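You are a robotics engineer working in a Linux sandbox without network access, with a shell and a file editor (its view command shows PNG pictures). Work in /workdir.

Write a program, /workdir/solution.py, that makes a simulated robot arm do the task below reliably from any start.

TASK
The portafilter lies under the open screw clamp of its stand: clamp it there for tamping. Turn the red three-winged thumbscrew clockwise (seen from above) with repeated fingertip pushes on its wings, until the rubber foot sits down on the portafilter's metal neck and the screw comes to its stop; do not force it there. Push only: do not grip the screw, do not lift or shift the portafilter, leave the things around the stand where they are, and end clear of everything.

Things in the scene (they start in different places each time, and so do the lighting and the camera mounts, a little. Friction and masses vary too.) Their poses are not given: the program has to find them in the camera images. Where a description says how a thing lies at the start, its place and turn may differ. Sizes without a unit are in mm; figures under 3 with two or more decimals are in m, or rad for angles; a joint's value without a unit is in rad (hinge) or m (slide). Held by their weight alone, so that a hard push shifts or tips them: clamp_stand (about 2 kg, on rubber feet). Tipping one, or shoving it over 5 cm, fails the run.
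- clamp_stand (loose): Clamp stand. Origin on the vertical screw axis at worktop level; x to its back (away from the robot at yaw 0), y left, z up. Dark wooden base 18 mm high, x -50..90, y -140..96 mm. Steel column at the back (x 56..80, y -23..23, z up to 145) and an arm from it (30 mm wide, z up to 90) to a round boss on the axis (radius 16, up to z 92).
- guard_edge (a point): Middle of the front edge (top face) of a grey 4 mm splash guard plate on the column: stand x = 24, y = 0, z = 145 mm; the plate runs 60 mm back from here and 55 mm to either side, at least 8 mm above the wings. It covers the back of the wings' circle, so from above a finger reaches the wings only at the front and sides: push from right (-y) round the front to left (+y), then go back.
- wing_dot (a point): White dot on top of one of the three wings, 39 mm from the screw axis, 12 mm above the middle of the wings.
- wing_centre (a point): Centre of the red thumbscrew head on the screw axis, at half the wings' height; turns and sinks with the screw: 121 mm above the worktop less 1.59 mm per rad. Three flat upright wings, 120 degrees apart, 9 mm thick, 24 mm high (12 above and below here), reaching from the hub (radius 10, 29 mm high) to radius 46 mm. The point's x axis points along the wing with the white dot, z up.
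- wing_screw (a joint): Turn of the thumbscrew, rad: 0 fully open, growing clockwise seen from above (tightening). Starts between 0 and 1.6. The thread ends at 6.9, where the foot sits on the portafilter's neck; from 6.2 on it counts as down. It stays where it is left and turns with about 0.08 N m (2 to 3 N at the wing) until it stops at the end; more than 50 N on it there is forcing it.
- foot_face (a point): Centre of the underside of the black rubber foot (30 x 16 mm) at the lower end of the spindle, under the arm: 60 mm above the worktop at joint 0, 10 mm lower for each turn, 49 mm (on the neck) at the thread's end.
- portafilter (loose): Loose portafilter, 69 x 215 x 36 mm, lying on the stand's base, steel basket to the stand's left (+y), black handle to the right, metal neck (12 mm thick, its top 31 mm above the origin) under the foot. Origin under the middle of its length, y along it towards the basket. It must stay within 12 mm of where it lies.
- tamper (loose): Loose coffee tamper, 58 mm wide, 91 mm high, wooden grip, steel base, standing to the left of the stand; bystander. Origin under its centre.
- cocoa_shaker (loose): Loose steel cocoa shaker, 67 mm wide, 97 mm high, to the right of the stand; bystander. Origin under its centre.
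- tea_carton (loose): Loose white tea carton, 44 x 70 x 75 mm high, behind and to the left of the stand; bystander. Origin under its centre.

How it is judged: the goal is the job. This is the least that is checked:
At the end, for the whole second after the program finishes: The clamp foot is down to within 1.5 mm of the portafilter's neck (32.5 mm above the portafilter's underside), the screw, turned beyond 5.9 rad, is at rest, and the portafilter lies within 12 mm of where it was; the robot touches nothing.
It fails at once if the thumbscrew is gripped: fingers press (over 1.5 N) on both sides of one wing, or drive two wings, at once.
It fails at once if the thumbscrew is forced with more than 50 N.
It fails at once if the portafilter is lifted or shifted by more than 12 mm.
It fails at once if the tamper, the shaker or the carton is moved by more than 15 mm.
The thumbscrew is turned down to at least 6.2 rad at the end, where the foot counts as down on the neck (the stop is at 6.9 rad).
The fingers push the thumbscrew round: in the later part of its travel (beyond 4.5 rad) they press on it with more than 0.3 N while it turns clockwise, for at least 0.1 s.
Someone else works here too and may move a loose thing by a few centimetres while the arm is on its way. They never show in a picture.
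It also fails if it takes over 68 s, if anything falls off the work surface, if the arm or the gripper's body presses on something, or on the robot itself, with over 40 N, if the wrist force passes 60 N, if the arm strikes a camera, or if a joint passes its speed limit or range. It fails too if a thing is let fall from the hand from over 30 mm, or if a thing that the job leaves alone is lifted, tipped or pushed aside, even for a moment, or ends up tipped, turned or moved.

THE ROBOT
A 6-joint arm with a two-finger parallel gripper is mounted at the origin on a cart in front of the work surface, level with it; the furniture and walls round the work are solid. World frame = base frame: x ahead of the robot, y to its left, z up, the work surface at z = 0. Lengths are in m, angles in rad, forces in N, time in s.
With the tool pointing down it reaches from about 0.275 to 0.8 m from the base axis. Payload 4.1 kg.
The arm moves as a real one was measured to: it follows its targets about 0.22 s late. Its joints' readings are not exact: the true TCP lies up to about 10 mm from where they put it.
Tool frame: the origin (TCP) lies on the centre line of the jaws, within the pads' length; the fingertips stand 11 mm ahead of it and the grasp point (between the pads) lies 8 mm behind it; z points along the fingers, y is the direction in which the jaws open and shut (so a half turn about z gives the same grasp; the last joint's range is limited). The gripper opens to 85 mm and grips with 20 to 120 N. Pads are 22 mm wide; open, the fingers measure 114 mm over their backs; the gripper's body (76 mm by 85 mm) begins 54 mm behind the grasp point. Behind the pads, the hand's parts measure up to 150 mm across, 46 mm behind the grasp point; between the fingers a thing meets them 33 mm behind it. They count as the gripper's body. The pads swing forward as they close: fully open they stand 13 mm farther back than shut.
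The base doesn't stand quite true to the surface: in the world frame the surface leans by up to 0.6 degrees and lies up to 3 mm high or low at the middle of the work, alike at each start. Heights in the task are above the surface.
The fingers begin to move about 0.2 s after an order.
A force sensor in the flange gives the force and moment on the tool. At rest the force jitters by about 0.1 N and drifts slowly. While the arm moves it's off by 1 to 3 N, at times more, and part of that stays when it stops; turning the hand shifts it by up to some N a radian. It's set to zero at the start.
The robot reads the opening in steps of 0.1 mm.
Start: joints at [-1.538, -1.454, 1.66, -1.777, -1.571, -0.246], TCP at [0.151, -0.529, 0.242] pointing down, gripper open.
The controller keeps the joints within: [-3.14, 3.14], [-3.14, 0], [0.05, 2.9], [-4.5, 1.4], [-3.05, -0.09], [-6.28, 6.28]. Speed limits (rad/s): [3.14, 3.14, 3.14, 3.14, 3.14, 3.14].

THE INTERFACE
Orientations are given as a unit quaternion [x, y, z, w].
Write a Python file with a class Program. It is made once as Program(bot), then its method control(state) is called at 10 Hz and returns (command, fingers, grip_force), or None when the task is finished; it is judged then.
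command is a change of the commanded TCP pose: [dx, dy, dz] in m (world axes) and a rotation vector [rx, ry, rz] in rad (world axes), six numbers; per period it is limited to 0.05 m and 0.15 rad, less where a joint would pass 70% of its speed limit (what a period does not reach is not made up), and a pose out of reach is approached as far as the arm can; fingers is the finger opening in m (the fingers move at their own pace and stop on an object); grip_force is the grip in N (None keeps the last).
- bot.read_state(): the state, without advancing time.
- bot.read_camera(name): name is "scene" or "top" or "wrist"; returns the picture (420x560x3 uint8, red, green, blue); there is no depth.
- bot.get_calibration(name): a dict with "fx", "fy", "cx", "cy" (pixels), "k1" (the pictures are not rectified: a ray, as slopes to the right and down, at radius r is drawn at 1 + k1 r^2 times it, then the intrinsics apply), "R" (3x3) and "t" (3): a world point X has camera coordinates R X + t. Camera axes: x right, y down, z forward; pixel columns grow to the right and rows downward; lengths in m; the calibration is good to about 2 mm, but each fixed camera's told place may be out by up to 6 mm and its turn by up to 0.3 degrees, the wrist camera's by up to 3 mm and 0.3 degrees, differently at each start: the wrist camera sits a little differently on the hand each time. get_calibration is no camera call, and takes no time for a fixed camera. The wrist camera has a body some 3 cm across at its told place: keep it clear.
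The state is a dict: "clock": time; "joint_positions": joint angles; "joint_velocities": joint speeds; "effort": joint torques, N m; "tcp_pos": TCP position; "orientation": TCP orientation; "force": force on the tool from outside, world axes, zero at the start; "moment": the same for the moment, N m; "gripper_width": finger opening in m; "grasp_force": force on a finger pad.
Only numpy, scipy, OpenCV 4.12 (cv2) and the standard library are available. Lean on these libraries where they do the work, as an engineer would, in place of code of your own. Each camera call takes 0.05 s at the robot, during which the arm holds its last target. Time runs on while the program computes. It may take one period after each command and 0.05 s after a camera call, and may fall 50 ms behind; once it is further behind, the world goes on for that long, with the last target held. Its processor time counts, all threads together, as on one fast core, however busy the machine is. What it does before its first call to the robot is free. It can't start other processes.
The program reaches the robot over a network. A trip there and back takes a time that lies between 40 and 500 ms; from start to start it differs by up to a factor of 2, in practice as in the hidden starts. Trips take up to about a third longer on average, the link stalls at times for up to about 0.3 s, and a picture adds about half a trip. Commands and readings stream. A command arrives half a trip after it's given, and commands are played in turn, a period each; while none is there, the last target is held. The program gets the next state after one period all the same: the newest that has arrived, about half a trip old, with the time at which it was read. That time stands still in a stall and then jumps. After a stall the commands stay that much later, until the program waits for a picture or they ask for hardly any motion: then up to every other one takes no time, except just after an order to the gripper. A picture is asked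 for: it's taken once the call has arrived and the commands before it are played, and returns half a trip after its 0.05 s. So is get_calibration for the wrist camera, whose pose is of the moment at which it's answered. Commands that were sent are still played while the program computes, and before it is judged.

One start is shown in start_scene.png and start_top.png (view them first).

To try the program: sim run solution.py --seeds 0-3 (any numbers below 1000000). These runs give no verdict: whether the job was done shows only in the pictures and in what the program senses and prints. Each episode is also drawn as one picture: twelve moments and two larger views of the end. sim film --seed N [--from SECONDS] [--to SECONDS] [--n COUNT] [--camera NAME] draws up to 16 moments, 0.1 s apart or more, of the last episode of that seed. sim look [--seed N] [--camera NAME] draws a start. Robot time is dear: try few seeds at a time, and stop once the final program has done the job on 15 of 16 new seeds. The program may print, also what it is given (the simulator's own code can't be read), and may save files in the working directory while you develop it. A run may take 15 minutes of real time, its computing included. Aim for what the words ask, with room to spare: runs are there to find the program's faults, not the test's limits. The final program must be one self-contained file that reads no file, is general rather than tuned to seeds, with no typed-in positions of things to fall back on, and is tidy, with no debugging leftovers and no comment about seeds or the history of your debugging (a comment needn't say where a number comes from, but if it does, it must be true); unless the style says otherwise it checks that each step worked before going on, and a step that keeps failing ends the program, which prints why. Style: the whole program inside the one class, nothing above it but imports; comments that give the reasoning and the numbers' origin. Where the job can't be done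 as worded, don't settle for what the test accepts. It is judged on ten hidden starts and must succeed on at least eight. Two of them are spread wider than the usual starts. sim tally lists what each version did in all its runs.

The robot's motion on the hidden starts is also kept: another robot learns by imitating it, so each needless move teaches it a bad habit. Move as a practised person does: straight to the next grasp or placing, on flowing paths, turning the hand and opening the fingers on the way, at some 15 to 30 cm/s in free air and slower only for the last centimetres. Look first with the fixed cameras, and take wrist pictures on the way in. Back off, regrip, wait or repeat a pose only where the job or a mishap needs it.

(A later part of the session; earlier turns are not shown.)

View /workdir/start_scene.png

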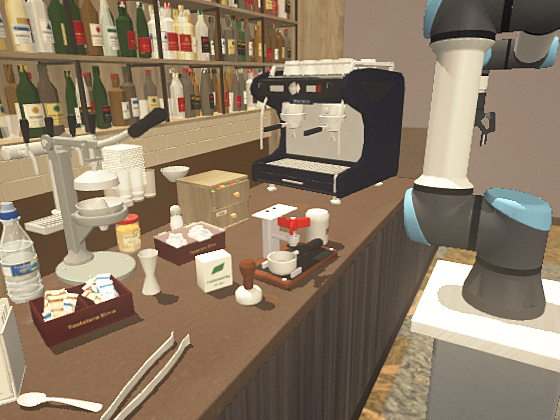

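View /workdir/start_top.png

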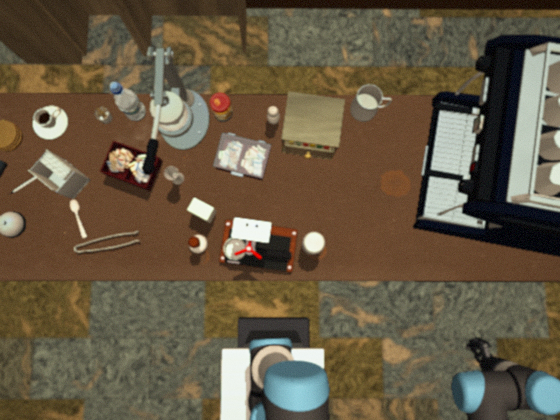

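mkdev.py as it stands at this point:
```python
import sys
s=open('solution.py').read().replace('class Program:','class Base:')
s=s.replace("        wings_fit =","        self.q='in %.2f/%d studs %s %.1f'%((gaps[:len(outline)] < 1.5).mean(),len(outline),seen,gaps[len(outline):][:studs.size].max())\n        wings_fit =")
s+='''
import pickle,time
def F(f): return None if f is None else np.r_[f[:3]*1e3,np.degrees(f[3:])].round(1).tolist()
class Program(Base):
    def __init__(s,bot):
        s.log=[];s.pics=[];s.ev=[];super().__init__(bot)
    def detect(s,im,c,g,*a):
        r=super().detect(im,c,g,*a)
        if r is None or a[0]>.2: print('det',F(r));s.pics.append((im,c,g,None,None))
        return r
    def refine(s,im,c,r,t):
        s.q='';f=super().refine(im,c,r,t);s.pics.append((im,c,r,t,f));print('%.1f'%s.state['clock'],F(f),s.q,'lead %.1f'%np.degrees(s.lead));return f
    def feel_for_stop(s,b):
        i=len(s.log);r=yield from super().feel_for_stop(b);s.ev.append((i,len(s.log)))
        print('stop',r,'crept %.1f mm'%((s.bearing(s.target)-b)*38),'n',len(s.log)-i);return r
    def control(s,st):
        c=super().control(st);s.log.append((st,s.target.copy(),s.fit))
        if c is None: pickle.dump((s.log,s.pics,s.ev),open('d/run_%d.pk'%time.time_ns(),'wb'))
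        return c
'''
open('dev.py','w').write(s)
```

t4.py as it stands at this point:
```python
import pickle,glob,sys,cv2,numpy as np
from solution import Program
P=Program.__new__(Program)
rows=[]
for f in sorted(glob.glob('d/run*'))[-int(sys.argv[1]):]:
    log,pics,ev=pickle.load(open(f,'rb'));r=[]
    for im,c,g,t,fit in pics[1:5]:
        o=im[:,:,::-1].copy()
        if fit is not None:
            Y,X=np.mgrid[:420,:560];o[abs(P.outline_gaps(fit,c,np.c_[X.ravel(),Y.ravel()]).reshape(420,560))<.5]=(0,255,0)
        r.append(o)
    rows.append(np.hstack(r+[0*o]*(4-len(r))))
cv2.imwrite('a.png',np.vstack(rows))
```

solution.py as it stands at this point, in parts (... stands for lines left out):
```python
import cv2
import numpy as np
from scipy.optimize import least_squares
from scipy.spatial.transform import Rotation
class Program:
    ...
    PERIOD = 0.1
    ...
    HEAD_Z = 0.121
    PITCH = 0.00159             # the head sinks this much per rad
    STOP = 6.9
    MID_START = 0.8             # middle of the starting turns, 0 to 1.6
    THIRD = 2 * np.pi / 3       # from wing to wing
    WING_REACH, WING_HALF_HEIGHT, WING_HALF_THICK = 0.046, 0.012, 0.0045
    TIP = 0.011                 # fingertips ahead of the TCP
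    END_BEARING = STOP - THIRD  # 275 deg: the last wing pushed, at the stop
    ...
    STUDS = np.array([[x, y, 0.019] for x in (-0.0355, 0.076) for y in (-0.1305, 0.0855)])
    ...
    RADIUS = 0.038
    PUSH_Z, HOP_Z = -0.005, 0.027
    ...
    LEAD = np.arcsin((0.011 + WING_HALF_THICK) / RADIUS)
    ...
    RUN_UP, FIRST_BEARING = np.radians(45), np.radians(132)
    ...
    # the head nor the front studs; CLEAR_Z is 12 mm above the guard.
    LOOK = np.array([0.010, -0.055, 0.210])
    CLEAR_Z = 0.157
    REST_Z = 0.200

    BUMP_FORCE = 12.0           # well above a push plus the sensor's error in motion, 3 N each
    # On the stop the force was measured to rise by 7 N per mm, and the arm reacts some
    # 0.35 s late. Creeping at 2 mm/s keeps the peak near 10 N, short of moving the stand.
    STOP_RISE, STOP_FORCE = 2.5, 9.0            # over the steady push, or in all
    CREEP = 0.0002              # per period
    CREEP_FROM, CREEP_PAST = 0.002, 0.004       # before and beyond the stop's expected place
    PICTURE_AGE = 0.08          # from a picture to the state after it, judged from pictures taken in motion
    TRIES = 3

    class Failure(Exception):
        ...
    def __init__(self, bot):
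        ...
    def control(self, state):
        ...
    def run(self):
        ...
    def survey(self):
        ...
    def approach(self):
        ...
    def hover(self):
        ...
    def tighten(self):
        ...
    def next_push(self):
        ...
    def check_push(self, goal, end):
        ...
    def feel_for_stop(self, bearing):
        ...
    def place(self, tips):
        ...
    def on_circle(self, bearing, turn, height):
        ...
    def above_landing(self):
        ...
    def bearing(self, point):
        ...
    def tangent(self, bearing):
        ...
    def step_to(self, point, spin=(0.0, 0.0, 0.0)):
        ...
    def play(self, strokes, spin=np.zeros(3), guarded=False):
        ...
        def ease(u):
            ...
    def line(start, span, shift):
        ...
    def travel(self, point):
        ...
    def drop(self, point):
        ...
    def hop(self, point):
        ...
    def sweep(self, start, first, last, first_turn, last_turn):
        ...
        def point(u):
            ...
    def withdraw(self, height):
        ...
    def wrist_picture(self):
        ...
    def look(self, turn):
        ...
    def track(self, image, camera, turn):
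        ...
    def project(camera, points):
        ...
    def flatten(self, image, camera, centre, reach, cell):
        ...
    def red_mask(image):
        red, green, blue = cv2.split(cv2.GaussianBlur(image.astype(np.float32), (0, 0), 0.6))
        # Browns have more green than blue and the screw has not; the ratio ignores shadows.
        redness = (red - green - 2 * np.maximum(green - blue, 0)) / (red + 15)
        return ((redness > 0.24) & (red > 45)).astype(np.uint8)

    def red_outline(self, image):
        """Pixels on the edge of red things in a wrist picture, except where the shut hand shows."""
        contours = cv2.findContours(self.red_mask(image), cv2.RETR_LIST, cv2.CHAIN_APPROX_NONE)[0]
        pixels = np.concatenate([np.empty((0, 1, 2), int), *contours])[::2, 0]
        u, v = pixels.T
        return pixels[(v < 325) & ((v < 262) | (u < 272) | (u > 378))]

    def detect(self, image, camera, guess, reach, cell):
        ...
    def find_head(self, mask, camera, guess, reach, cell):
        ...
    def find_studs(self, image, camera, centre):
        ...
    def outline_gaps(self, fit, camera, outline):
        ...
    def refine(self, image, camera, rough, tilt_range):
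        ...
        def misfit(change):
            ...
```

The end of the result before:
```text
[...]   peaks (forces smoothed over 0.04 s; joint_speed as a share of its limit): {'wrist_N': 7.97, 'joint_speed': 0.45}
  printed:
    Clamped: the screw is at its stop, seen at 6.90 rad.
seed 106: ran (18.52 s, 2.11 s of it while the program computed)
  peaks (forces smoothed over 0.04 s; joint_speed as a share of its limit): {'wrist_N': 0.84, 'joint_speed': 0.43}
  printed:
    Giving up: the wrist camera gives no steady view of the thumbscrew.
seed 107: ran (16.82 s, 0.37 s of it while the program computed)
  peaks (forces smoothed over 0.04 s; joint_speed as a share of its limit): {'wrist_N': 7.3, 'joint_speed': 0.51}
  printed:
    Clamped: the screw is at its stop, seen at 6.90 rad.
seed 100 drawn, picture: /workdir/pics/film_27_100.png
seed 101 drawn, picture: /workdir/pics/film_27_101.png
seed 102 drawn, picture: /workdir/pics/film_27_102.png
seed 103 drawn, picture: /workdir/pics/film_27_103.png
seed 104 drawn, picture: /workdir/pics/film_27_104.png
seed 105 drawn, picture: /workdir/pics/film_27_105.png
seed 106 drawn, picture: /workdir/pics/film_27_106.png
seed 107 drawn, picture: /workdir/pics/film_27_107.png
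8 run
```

```bash
cd /workdir; python3 mkdev.py; sim run dev.py --seeds 106; python3 t4.py 1
```

View /workdir/a.png

View /workdir/pics/film_27_106.png

```text
seed 106: ran (18.26 s, 1.89 s of it while the program computed)
  peaks (forces smoothed over 0.04 s; joint_speed as a share of its limit): {'wrist_N': 0.7, 'joint_speed': 0.43}
  printed:
    det [588.0, -126.0, 121.0, 0.0, 0.0, 16.0, 6.0]
    3.8 [597.0, -120.1, 126.3, -1.1, -0.6, 15.2, 3.9] in 0.72/212 studs [0 1 2 3] 0.4 lead 24.1
    det None
    4.8 None in 0.34/184 studs [0 1 2 3] 4.8 lead 24.1
    det None
    5.1 None in 0.34/157 studs [0 1 2 3] 3.1 lead 24.1
    det None
    5.7 None in 0.25/207 studs [0 1 2 3] 4.7 lead 24.1
    det None
    5.9 None in 0.29/175 studs [0 1 2 3] 4.1 lead 24.1
    det None
    6.5 None in 0.30/166 studs [0 1 2 3] 4.1 lead 24.1
    det None
    6.7 None in 0.31/152 studs [0 1 2 3] 3.8 lead 24.1
    8.0 [594.1, -120.8, 125.2, -1.1, -0.9, 15.6, 4.0] in 0.72/199 studs [0 1 2] 0.2 lead 24.1
    9.2 None in 0.24/218 studs [0 2] 21.0 lead 24.1
    9.2 None in 0.21/211 studs [0 1 2 3] 0.4 lead 24.1
    det None
    9.6 None in 0.22/256 studs [0 1 2 3] 11.6 lead 24.1
    det None
    10.2 None in 0.22/209 studs [0 1 2 3] 4.2 lead 24.1
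    det None
    10.5 None in 0.22/252 studs [0 1 2 3] 9.0 lead 24.1
    det None
    11.1 None in 0.25/197 studs [0 1 2 3] 5.4 lead 24.1
    det None
    11.3 None in 0.22/275 studs [0 1 2 3] 13.2 lead 24.1
    12.7 [594.5, -121.3, 125.4, -1.1, -0.8, 15.5, 3.9] in 0.75/185 studs [0 1 2] 0.2 lead 24.1
    det None
    14.0 None in 0.31/180 studs [0 1 2 3] 8.7 lead 24.1
    det None
    14.4 None in 0.27/220 studs [0 1 2 3] 4.2 lead 24.1
    det None
    14.9 None in 0.30/211 studs [0 1 2 3] 6.2 lead 24.1
    det None
    15.2 None in 0.24/196 studs [0 1 2 3] 5.3 lead 24.1
    det None
    15.8 None in 0.25/279 studs [0 1 2 3] 13.0 lead 24.1
    det None
    16.1 None in 0.24/215 studs [0 1 2 3] 6.3 lead 24.1
    Giving up: the wrist camera gives no steady view of the thumbscrew.
seed 106 drawn, picture: /workdir/pics/film_28_106.png
1 run
```

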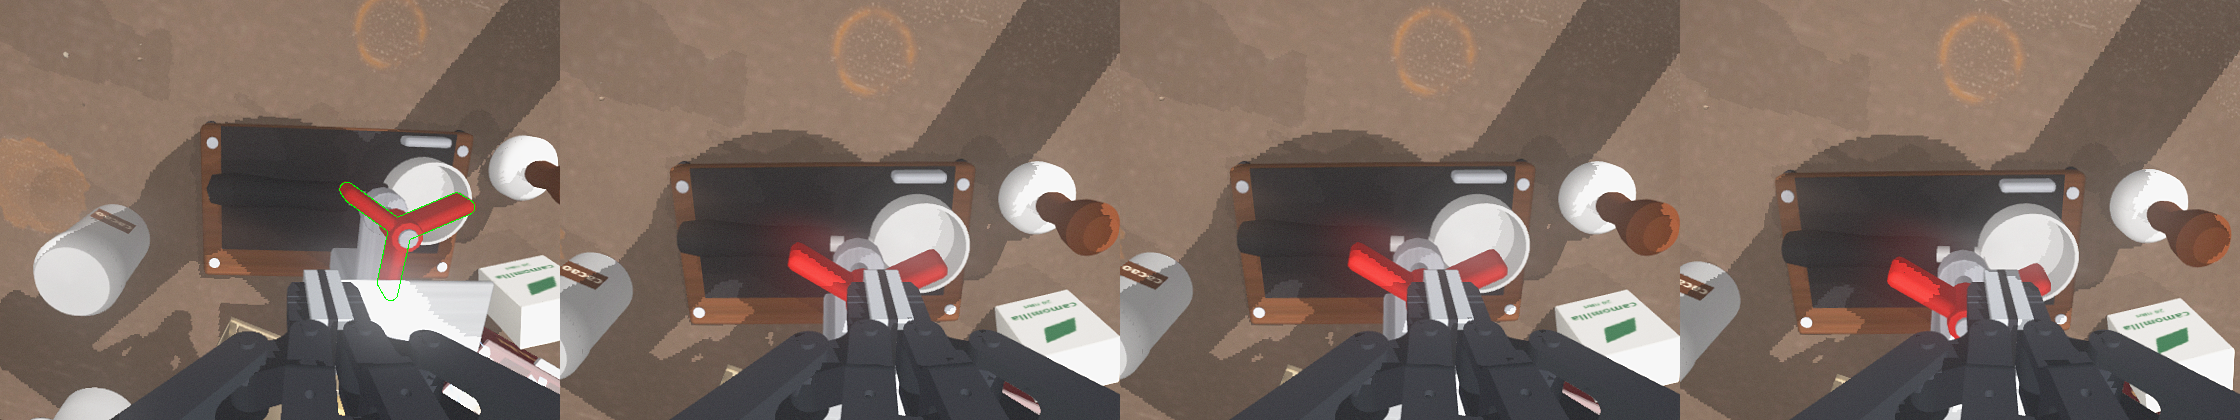

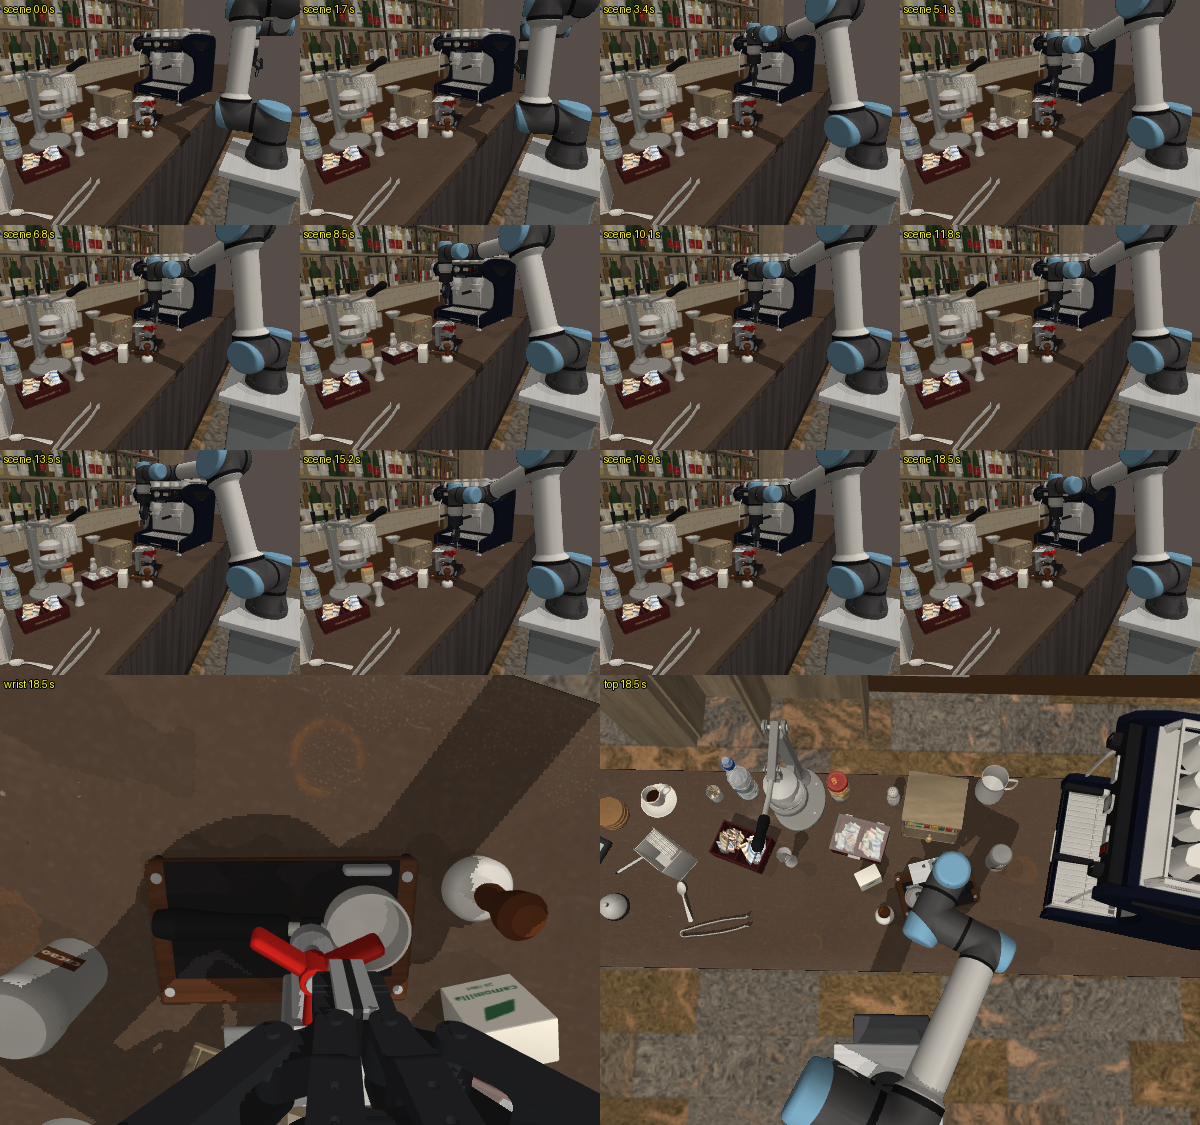

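```bash
cd /workdir; cat > t5.py <<'E'
import pickle,glob,cv2,numpy as np
from solution import Program
np.set_printoptions(linewidth=200)
fs=sorted(glob.glob('d/run*'))
log,pics,ev=pickle.load(open(fs[-1],'rb'))
im=pics[2][0];R,G,B=cv2.split(im.astype(int));ex=R-G-2*np.maximum(G-B,0)
print(R[205:275:2,245]);print(ex[205:275:2,245]);print(ex[240:285:2,372]);print(R[240:285:2,372])
def new(image):
    red, green, blue = cv2.split(cv2.GaussianBlur(image.astype(np.float32), (0, 0), 0.6))
    excess = red - green - 2 * np.maximum(green - blue, 0)
    excess=np.maximum(excess,0)
    glow=cv2.morphologyEx(excess,cv2.MORPH_OPEN,np.ones((41,41),np.uint8))
    peak=cv2.dilate(excess,np.ones((31,31),np.uint8))
    return ((excess>0.24*(red+15))&(excess>np.maximum(30,0.3*peak))).astype('u1')
ims=[pics[2][0],pics[-1][0]]
for f in fs[1:-1]:
    p=pickle.load(open(f,'rb'))[1];ims+=[p[2][0],p[-2][0]]
ims+=[pickle.load(open(sorted(glob.glob('d/probe*'))[-1],'rb'))[1][i][1] for i in(5,7)]
T=[]
for im in ims[:18]:
    o=np.zeros_like(im);o[...,0]=Program.red_mask(im)*255;o[...,1]=new(im)*255
    T.append(np.vstack([im[170:380,190:500,::-1],o[170:380,190:500]]))
cv2.imwrite('a.png',np.vstack([np.hstack(T[i:i+6]) for i in(0,6,12)]))
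E
python3 t5.py
```

View /workdir/a.png

```text
[ 59  56  66  59  64  68  66  75  76  77  83  84  85  93  90  91  91  91  94  92 127 141 140 141 138 226 224 232 243 247 247 247 247 247 245]
[  6   1   9   7   9  12  18  17  16  15  15  26  33  36  31  26  32  36  29  31  76  89  80  95  94 158 159 171 172 164 170 165 158 159 175]
[  1   0   2   1  -3  65  57  67  68  66  73  68  72  83  95 108 119 116 136 126 114  68  -1]
[233 232 231 217 218 150 157 162 162 165 165 165 162 173 186 202 208 214 220 213 203 182 170]
```

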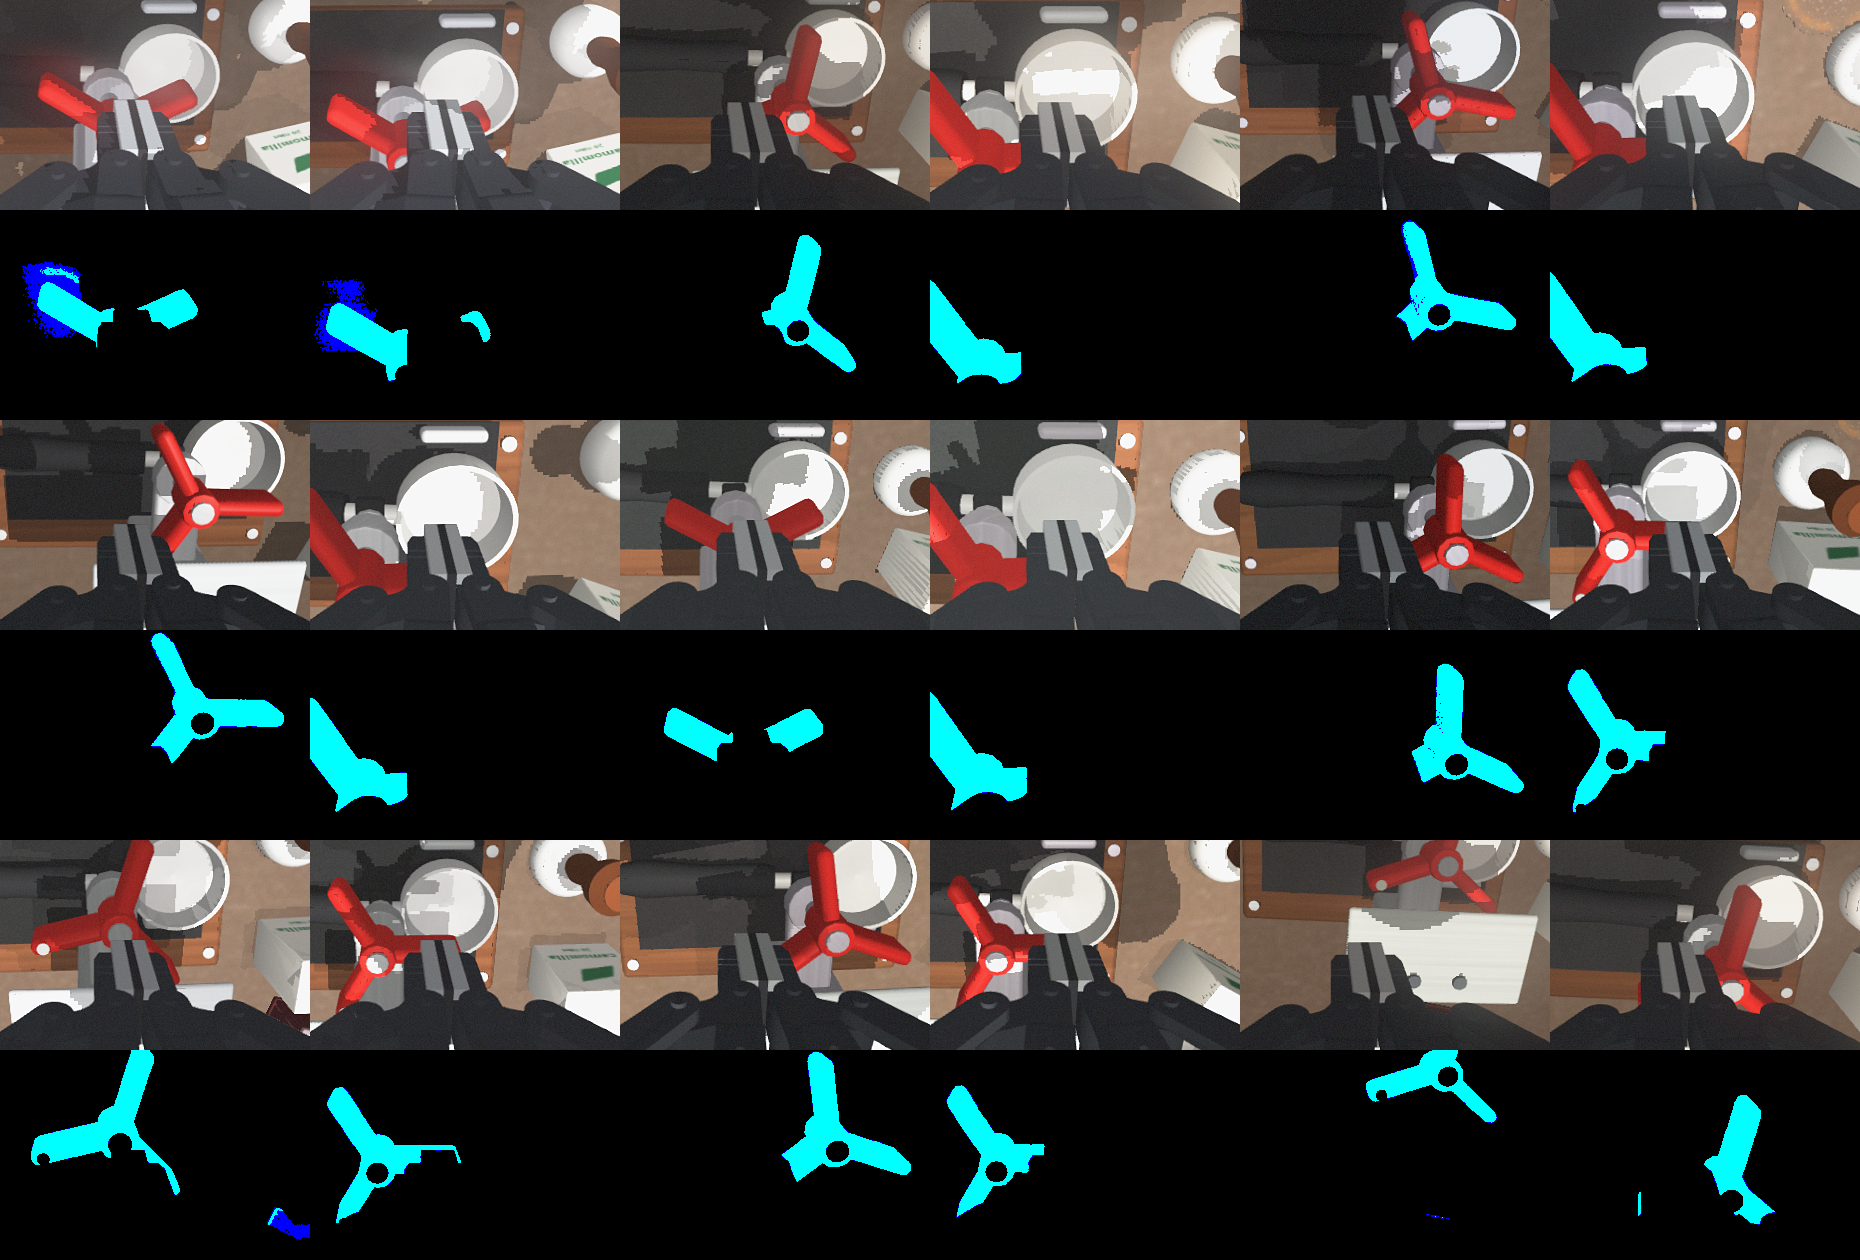

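```bash
cd /workdir; cp solution.py old.py; python3 - <<'E'
s=open('solution.py').read()
def rep(a,b):
    global s
    assert s.count(a)==1,a
    s=s.replace(a,b)
rep("""        # Browns have more green than blue and the screw has not; the ratio ignores shadows.
        redness = (red - green - 2 * np.maximum(green - blue, 0)) / (red + 15)
        return ((redness > 0.24) & (red > 45)).astype(np.uint8)
""","""        # Browns have more green than blue and the screw has not.
        excess = red - green - 2 * np.maximum(green - blue, 0)
        # A brightly lit wing glows over the black mat. The glow is what is wider than any wing.
        smooth = cv2.GaussianBlur(np.maximum(excess, 0), (0, 0), 2)
        glow = cv2.morphologyEx(smooth, cv2.MORPH_OPEN, np.ones((55, 55), np.uint8))
        # Taken as a share of the brightness, redness is the same in light and shade.
        return ((excess - glow > 0.24 * (red + 15)) & (red > 35)).astype(np.uint8)
""")
rep("cv2.RETR_LIST","cv2.RETR_EXTERNAL")
open('solution.py','w').write(s)
E
cat > t6.py <<'E'
import pickle,glob,cv2,numpy as np,sys,importlib
from multiprocessing import Pool
cv2.setNumThreads(1)
rng=np.random.default_rng(0)
def aug(im,k):
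    f=im.astype('f')
    if k=='bloom': f=f+1.2*cv2.GaussianBlur(np.maximum(f-190,0)*[1.6,1,1],(0,0),22)
    if k=='bright': f=np.minimum(f*1.4,255);f=f+1.0*cv2.GaussianBlur(np.maximum(f-190,0),(0,0),25)
    if k=='dim': f=f*.5+rng.normal(0,3,f.shape)
    if k=='warm': f=f*[1.08,1,.85]
    if k=='cool': f=f*[.88,1,1.1]
    if k=='blur': f=cv2.GaussianBlur(f,(0,0),1.3)
    return np.clip(f,0,255).astype('u1')
items=[];tops=[]
for f in sorted(glob.glob('d/run*'))[1:]:
    log,pics,ev=pickle.load(open(f,'rb'));ref=None;tops.append(pics[0][:2])
    for im,c,g,t,fit in pics[1:]:
        if t is None: continue
        if fit is not None: ref=fit.copy();ref[6]=g[6]
        items.append((im,c,ref.copy(),f[-8:]))
for f in sorted(glob.glob('d/start*')): tops.append(pickle.load(open(f,'rb'))['top'])
def job(a):
    mod,k=a;P=importlib.import_module(mod).Program;P=P.__new__(P);n=0;fb=0;E=[];bad=[]
    for i,(im,c,ref,nm) in enumerate(items):
        im=aug(im,k);P.fit=ref;low=(-c['R'].T@c['t'])[2]<ref[2]+.15
        fit=None
        if not low:
            r=P.detect(im,c,ref,.13,.0015);fit=None if r is None else P.refine(im,c,r,.05);fb+=fit is None
        if fit is None: fit=P.track(im,c,ref[6])
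        if fit is None: bad.append(i)
        else: E.append(abs(fit-ref)[:3]*1e3)
    G=np.array([.55,0,.121,0,0,0,.8]);tb=0
    for im,c in tops:
        a=P.detect(im,c,G,.4,.002);b=P.detect(aug(im,k),c,G,.4,.002);tb+=b is None or abs(a-b)[:2].max()>.005 or abs(a-b)[5]>.06
    return mod,k,len(items),'fallback',fb,'fail',bad,'max',np.max(E,0).round(1),'top bad',tb
for r in Pool(4).map(job,[(m,k) for m in sys.argv[1:] for k in('none','bloom','bright','dim','warm','cool','blur')]):print(*r)
E
OMP_NUM_THREADS=1 python3 t6.py old solution
```

```text
old none 70 fallback 19 fail [49, 50, 51, 52, 53, 54, 56, 57, 58, 59, 60, 61, 62, 64, 65, 66, 67, 68, 69] max [0.1 0.1 0.2] top bad 0
old bloom 70 fallback 20 fail [28, 50, 51, 52, 53, 54, 56, 57, 58, 59, 60, 61, 62, 65, 66, 67, 68, 69] max [1.4 1.3 2.4] top bad 0
old bright 70 fallback 19 fail [7, 8, 50, 51, 52, 53, 54, 56, 57, 58, 59, 60, 61, 62, 64, 65, 66, 67, 68, 69] max [0.9 1.3 1.3] top bad 0
old dim 70 fallback 11 fail [10, 21, 22, 30, 42, 47, 49, 56, 57, 64] max [2.4 2.8 3.7] top bad 0
old warm 70 fallback 1 fail [64] max [2.6 3.  4. ] top bad 0
old cool 70 fallback 3 fail [64] max [2.4 3.  4.2] top bad 0
old blur 70 fallback 19 fail [49, 50, 51, 52, 53, 54, 56, 57, 58, 59, 60, 61, 62, 65, 66, 67, 68, 69] max [1.5 0.3 2.3] top bad 0
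solution none 70 fallback 0 fail [] max [2.5 2.7 3.7] top bad 0
solution bloom 70 fallback 0 fail [] max [2.3 2.9 3.8] top bad 0
solution bright 70 fallback 0 fail [] max [2.5 2.9 3.5] top bad 0
solution dim 70 fallback 0 fail [] max [2.5 2.8 3.7] top bad 0
solution warm 70 fallback 0 fail [] max [2.6 2.8 3.7] top bad 0
solution cool 70 fallback 0 fail [] max [2.4 2.8 3.7] top bad 0
solution blur 70 fallback 0 fail [] max [2.4 3.3 4.1] top bad 0
```

```bash
cd /workdir; sed -i 's/keeps the peak near 10 N, short of moving the stand/keeps the peak under 10 N, too little to move the stand/' solution.py; sim run solution.py --seeds 106 | grep -v drawn; sim run solution.py --seeds 200-207 | grep -v drawn
```

```text
seed 106: ran (20.29 s, 0.31 s of it while the program computed)
  peaks (forces smoothed over 0.04 s; joint_speed as a share of its limit): {'wrist_N': 8.16, 'joint_speed': 0.43}
  printed:
    Clamped: the screw is at its stop, seen at 6.90 rad.
1 run
seed 200: ran (20.68 s, 1.21 s of it while the program computed)
  peaks (forces smoothed over 0.04 s; joint_speed as a share of its limit): {'wrist_N': 9.12, 'joint_speed': 0.52}
  printed:
    Clamped: the screw is at its stop, seen at 6.90 rad.
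seed 201: ran (17.84 s, 1.19 s of it while the program computed)
  peaks (forces smoothed over 0.04 s; joint_speed as a share of its limit): {'wrist_N': 7.47, 'joint_speed': 0.47}
  printed:
    Clamped: the screw is at its stop, seen at 6.90 rad.
seed 202: ran (19.35 s, 1.01 s of it while the program computed)
  peaks (forces smoothed over 0.04 s; joint_speed as a share of its limit): {'wrist_N': 7.9, 'joint_speed': 0.52}
  printed:
    Clamped: the screw is at its stop, seen at 6.90 rad.
seed 203: ran (17.67 s, 1.07 s of it while the program computed)
  peaks (forces smoothed over 0.04 s; joint_speed as a share of its limit): {'wrist_N': 8.71, 'joint_speed': 0.54}
  printed:
    Clamped: the screw is at its stop, seen at 6.90 rad.
seed 204: ran (17.32 s, 0.57 s of it while the program computed)
  peaks (forces smoothed over 0.04 s; joint_speed as a share of its limit): {'wrist_N': 8.42, 'joint_speed': 0.46}
  printed:
    Clamped: the screw is at its stop, seen at 6.90 rad.
seed 205: ran (17.69 s, 0.92 s of it while the program computed)
  peaks (forces smoothed over 0.04 s; joint_speed as a share of its limit): {'wrist_N': 8.44, 'joint_speed': 0.49}
  printed:
    Clamped: the screw is at its stop, seen at 6.90 rad.
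seed 206: ran (16.56 s, 0.42 s of it while the program computed)
  peaks (forces smoothed over 0.04 s; joint_speed as a share of its limit): {'wrist_N': 8.02, 'joint_speed': 0.5}
  printed:
    Clamped: the screw is at its stop, seen at 6.90 rad.
seed 207: ran (17.13 s, 0.36 s of it while the program computed)
  peaks (forces smoothed over 0.04 s; joint_speed as a share of its limit): {'wrist_N': 8.67, 'joint_speed': 0.49}
  printed:
    Clamped: the screw is at its stop, seen at 6.90 rad.
8 run
```

```bash
cd /workdir; sim run solution.py --seeds 208-215 | grep -v drawn; sim film --seed 200 --from 4.5 --to 19 --n 16 --camera wrist; sim tally; python3 - <<'E'
import cv2,glob,numpy as np
T=[cv2.resize(cv2.imread(sorted(glob.glob('pics/film_*_%d.png'%s))[0])[675:,:600],None,fx=.75,fy=.75) for s in range(200,216)]
cv2.imwrite('a.png',np.vstack([np.hstack(T[i:i+4]) for i in range(0,16,4)]))
E
ls -t pics | head -3
```

View /workdir/a.png

```text
seed 208: ran (20.49 s, 0.93 s of it while the program computed)
  peaks (forces smoothed over 0.04 s; joint_speed as a share of its limit): {'wrist_N': 7.36, 'joint_speed': 0.48}
  printed:
    Clamped: the screw is at its stop, seen at 6.90 rad.
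seed 209: ran (20.21 s, 0.5 s of it while the program computed)
  peaks (forces smoothed over 0.04 s; joint_speed as a share of its limit): {'wrist_N': 8.34, 'joint_speed': 0.48}
  printed:
    Clamped: the screw is at its stop, seen at 6.90 rad.
seed 210: ran (16.65 s, 0.54 s of it while the program computed)
  peaks (forces smoothed over 0.04 s; joint_speed as a share of its limit): {'wrist_N': 7.0, 'joint_speed': 0.55}
  printed:
    Clamped: the screw is at its stop, seen at 6.90 rad.
seed 211: ran (20.17 s, 0.66 s of it while the program computed)
  peaks (forces smoothed over 0.04 s; joint_speed as a share of its limit): {'wrist_N': 8.23, 'joint_speed': 0.52}
  printed:
    Clamped: the screw is at its stop, seen at 6.90 rad.
seed 212: ran (17.02 s, 0.5 s of it while the program computed)
  peaks (forces smoothed over 0.04 s; joint_speed as a share of its limit): {'wrist_N': 9.46, 'joint_speed': 0.5}
  printed:
    Clamped: the screw is at its stop, seen at 6.90 rad.
seed 213: ran (17.96 s, 0.79 s of it while the program computed)
  peaks (forces smoothed over 0.04 s; joint_speed as a share of its limit): {'wrist_N': 8.17, 'joint_speed': 0.48}
  printed:
    Clamped: the screw is at its stop, seen at 6.90 rad.
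seed 214: ran (17.39 s, 0.61 s of it while the program computed)
  peaks (forces smoothed over 0.04 s; joint_speed as a share of its limit): {'wrist_N': 9.03, 'joint_speed': 0.47}
  printed:
    Clamped: the screw is at its stop, seen at 6.90 rad.
seed 215: ran (17.11 s, 1.07 s of it while the program computed)
  peaks (forces smoothed over 0.04 s; joint_speed as a share of its limit): {'wrist_N': 7.08, 'joint_speed': 0.45}
  printed:
    Clamped: the screw is at its stop, seen at 6.90 rad.
8 run
picture: /workdir/pics/part_0_200.png
version 1, dump.py: 8 runs, on seeds 0-7; peak wrist force 0 N, highest fall 0 mm, largest shift of a thing to be left alone 0 mm
version 2, probe.py: 3 runs, on seeds 0-2; peak wrist force 0 N, highest fall 0 mm, largest shift of a thing to be left alone 0 mm
version 3, dev.py: 1 runs, on seeds 0; peak wrist force 13 N, highest fall 0 mm, largest shift of a thing to be left alone 0 mm
version 4, dev.py: 4 runs, on seeds 1-4; peak wrist force 8 N, highest fall 0 mm, largest shift of a thing to be left alone 0 mm
version 5, fault.py: 3 runs, on seeds 5-7; peak wrist force 8 N, highest fall 0 mm, largest shift of a thing to be left alone 0 mm
version 6, solution.py: 8 runs, on seeds 100-107; peak wrist force 9 N, highest fall 0 mm, largest shift of a thing to be left alone 0 mm
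version 7, dev.py: 1 runs, on seeds 106; peak wrist force 1 N, highest fall 0 mm, largest shift of a thing to be left alone 0 mm
version 8, solution.py as it stands: 17 runs, on seeds 106,200-215; peak wrist force 10 N, highest fall 0 mm, largest shift of a thing to be left alone 0 mm
part_0_200.png
film_45_215.png
film_45_214.png
```

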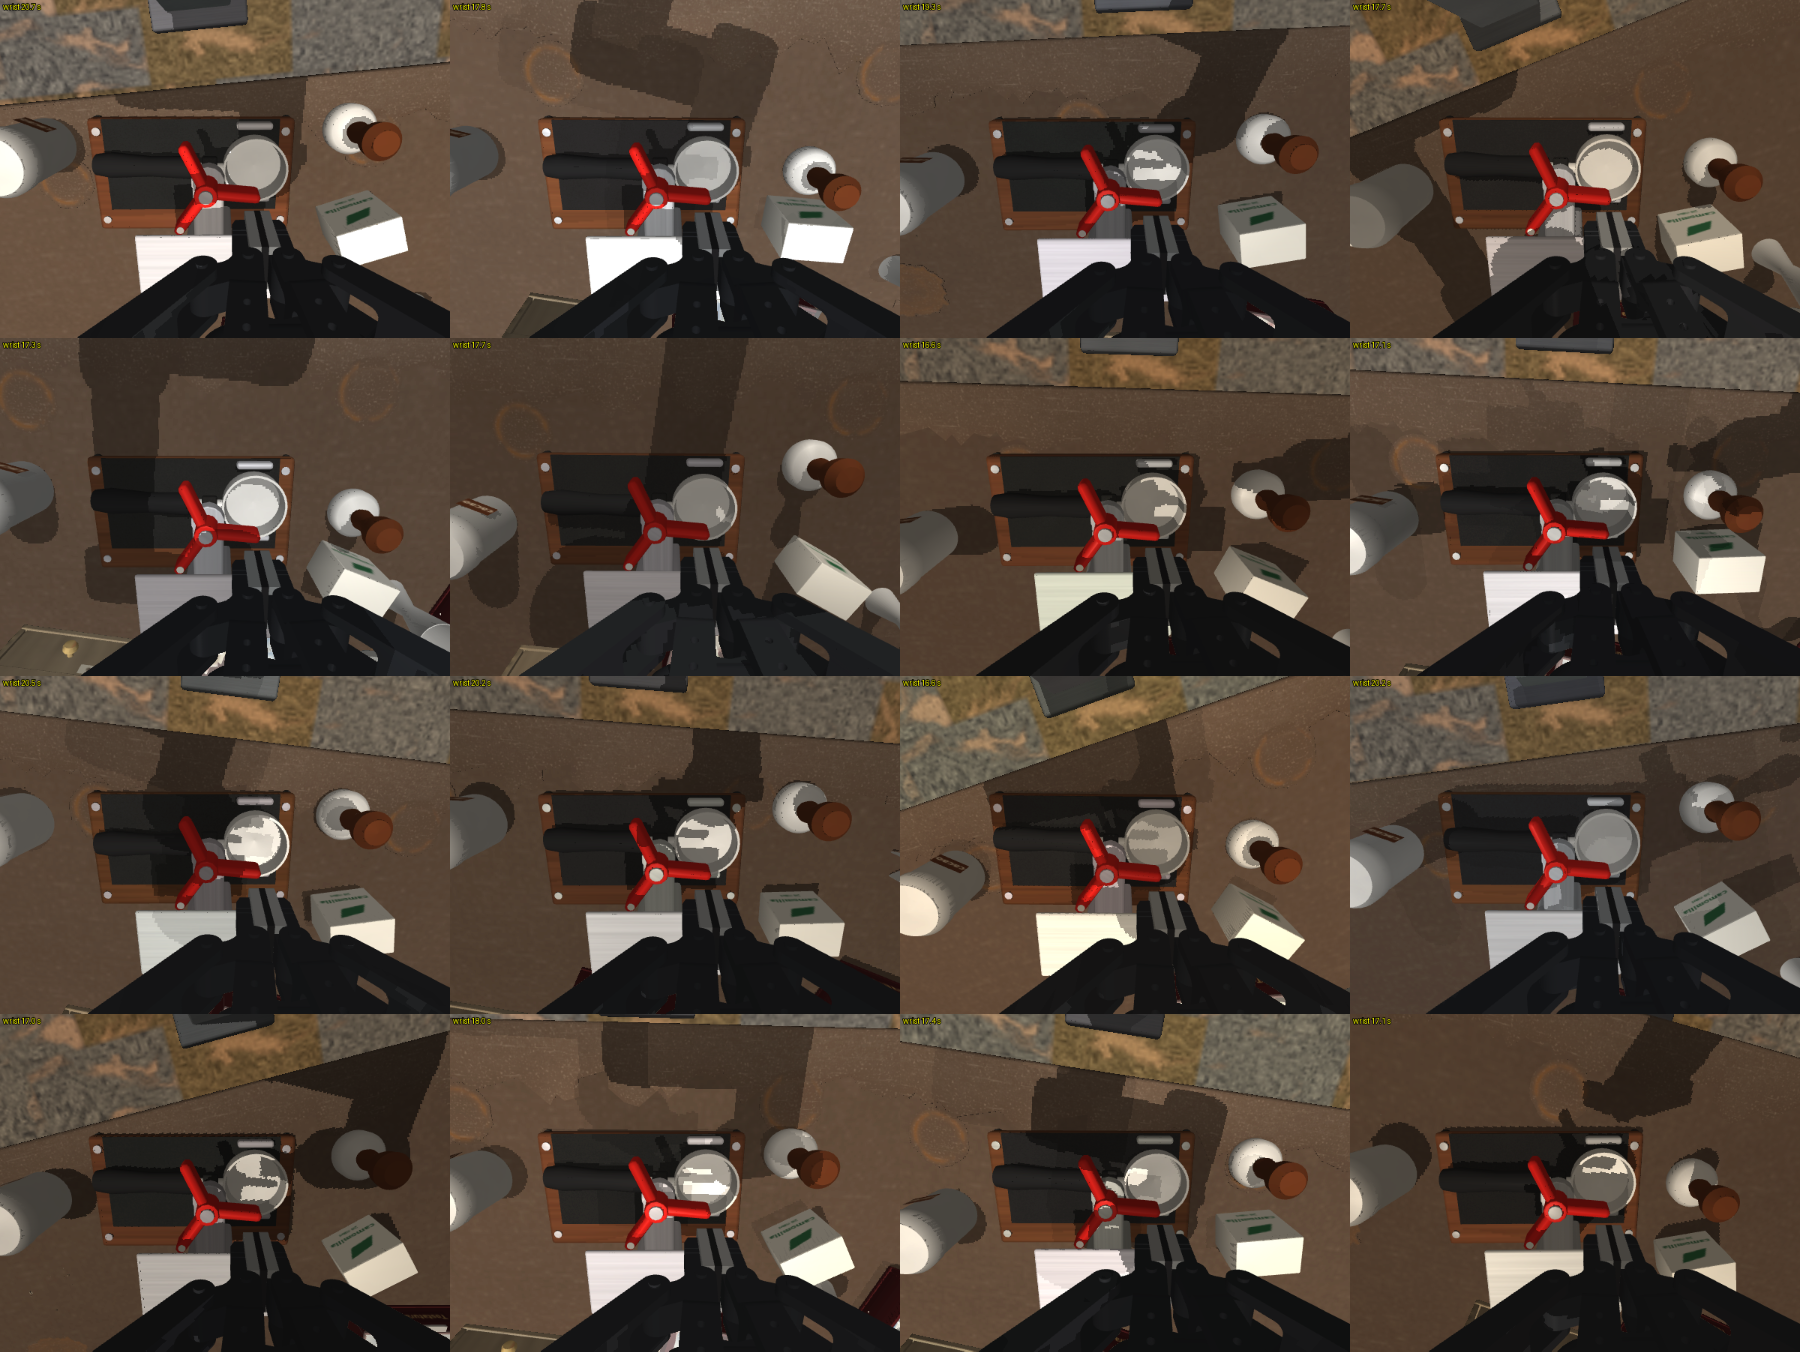

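View /workdir/pics/part_0_200.png

```bash
cd /workdir; rm -rf d __pycache__ a.png b.png t[1-6].py v.py v2.py v3.py tr.py mkdev.py dev.py fault.py old.py probe.py dump.py; ls; grep -niE "seed|pickle|open\(|debug" solution.py; wc -l solution.py
```

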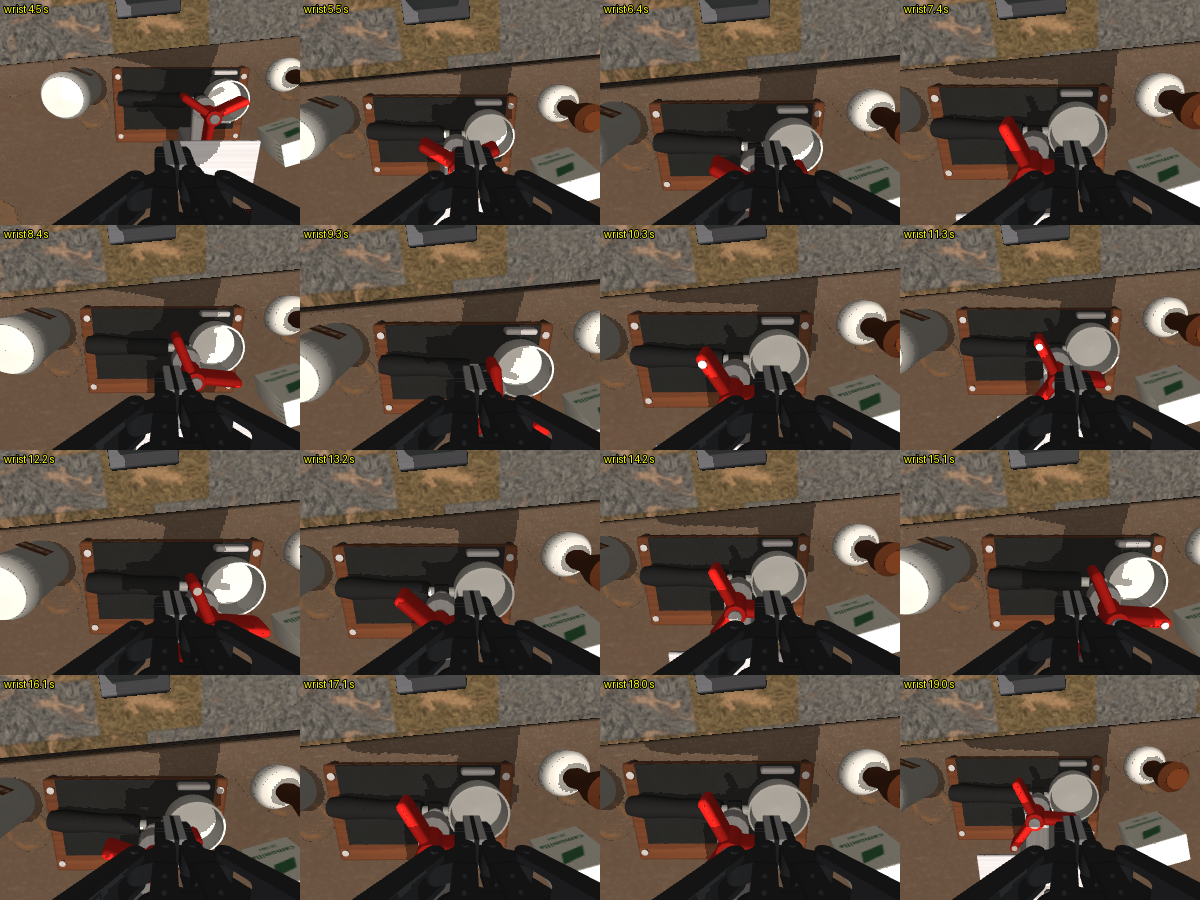

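```text
pics
solution.py
start_scene.png
start_top.png
471 solution.py
```

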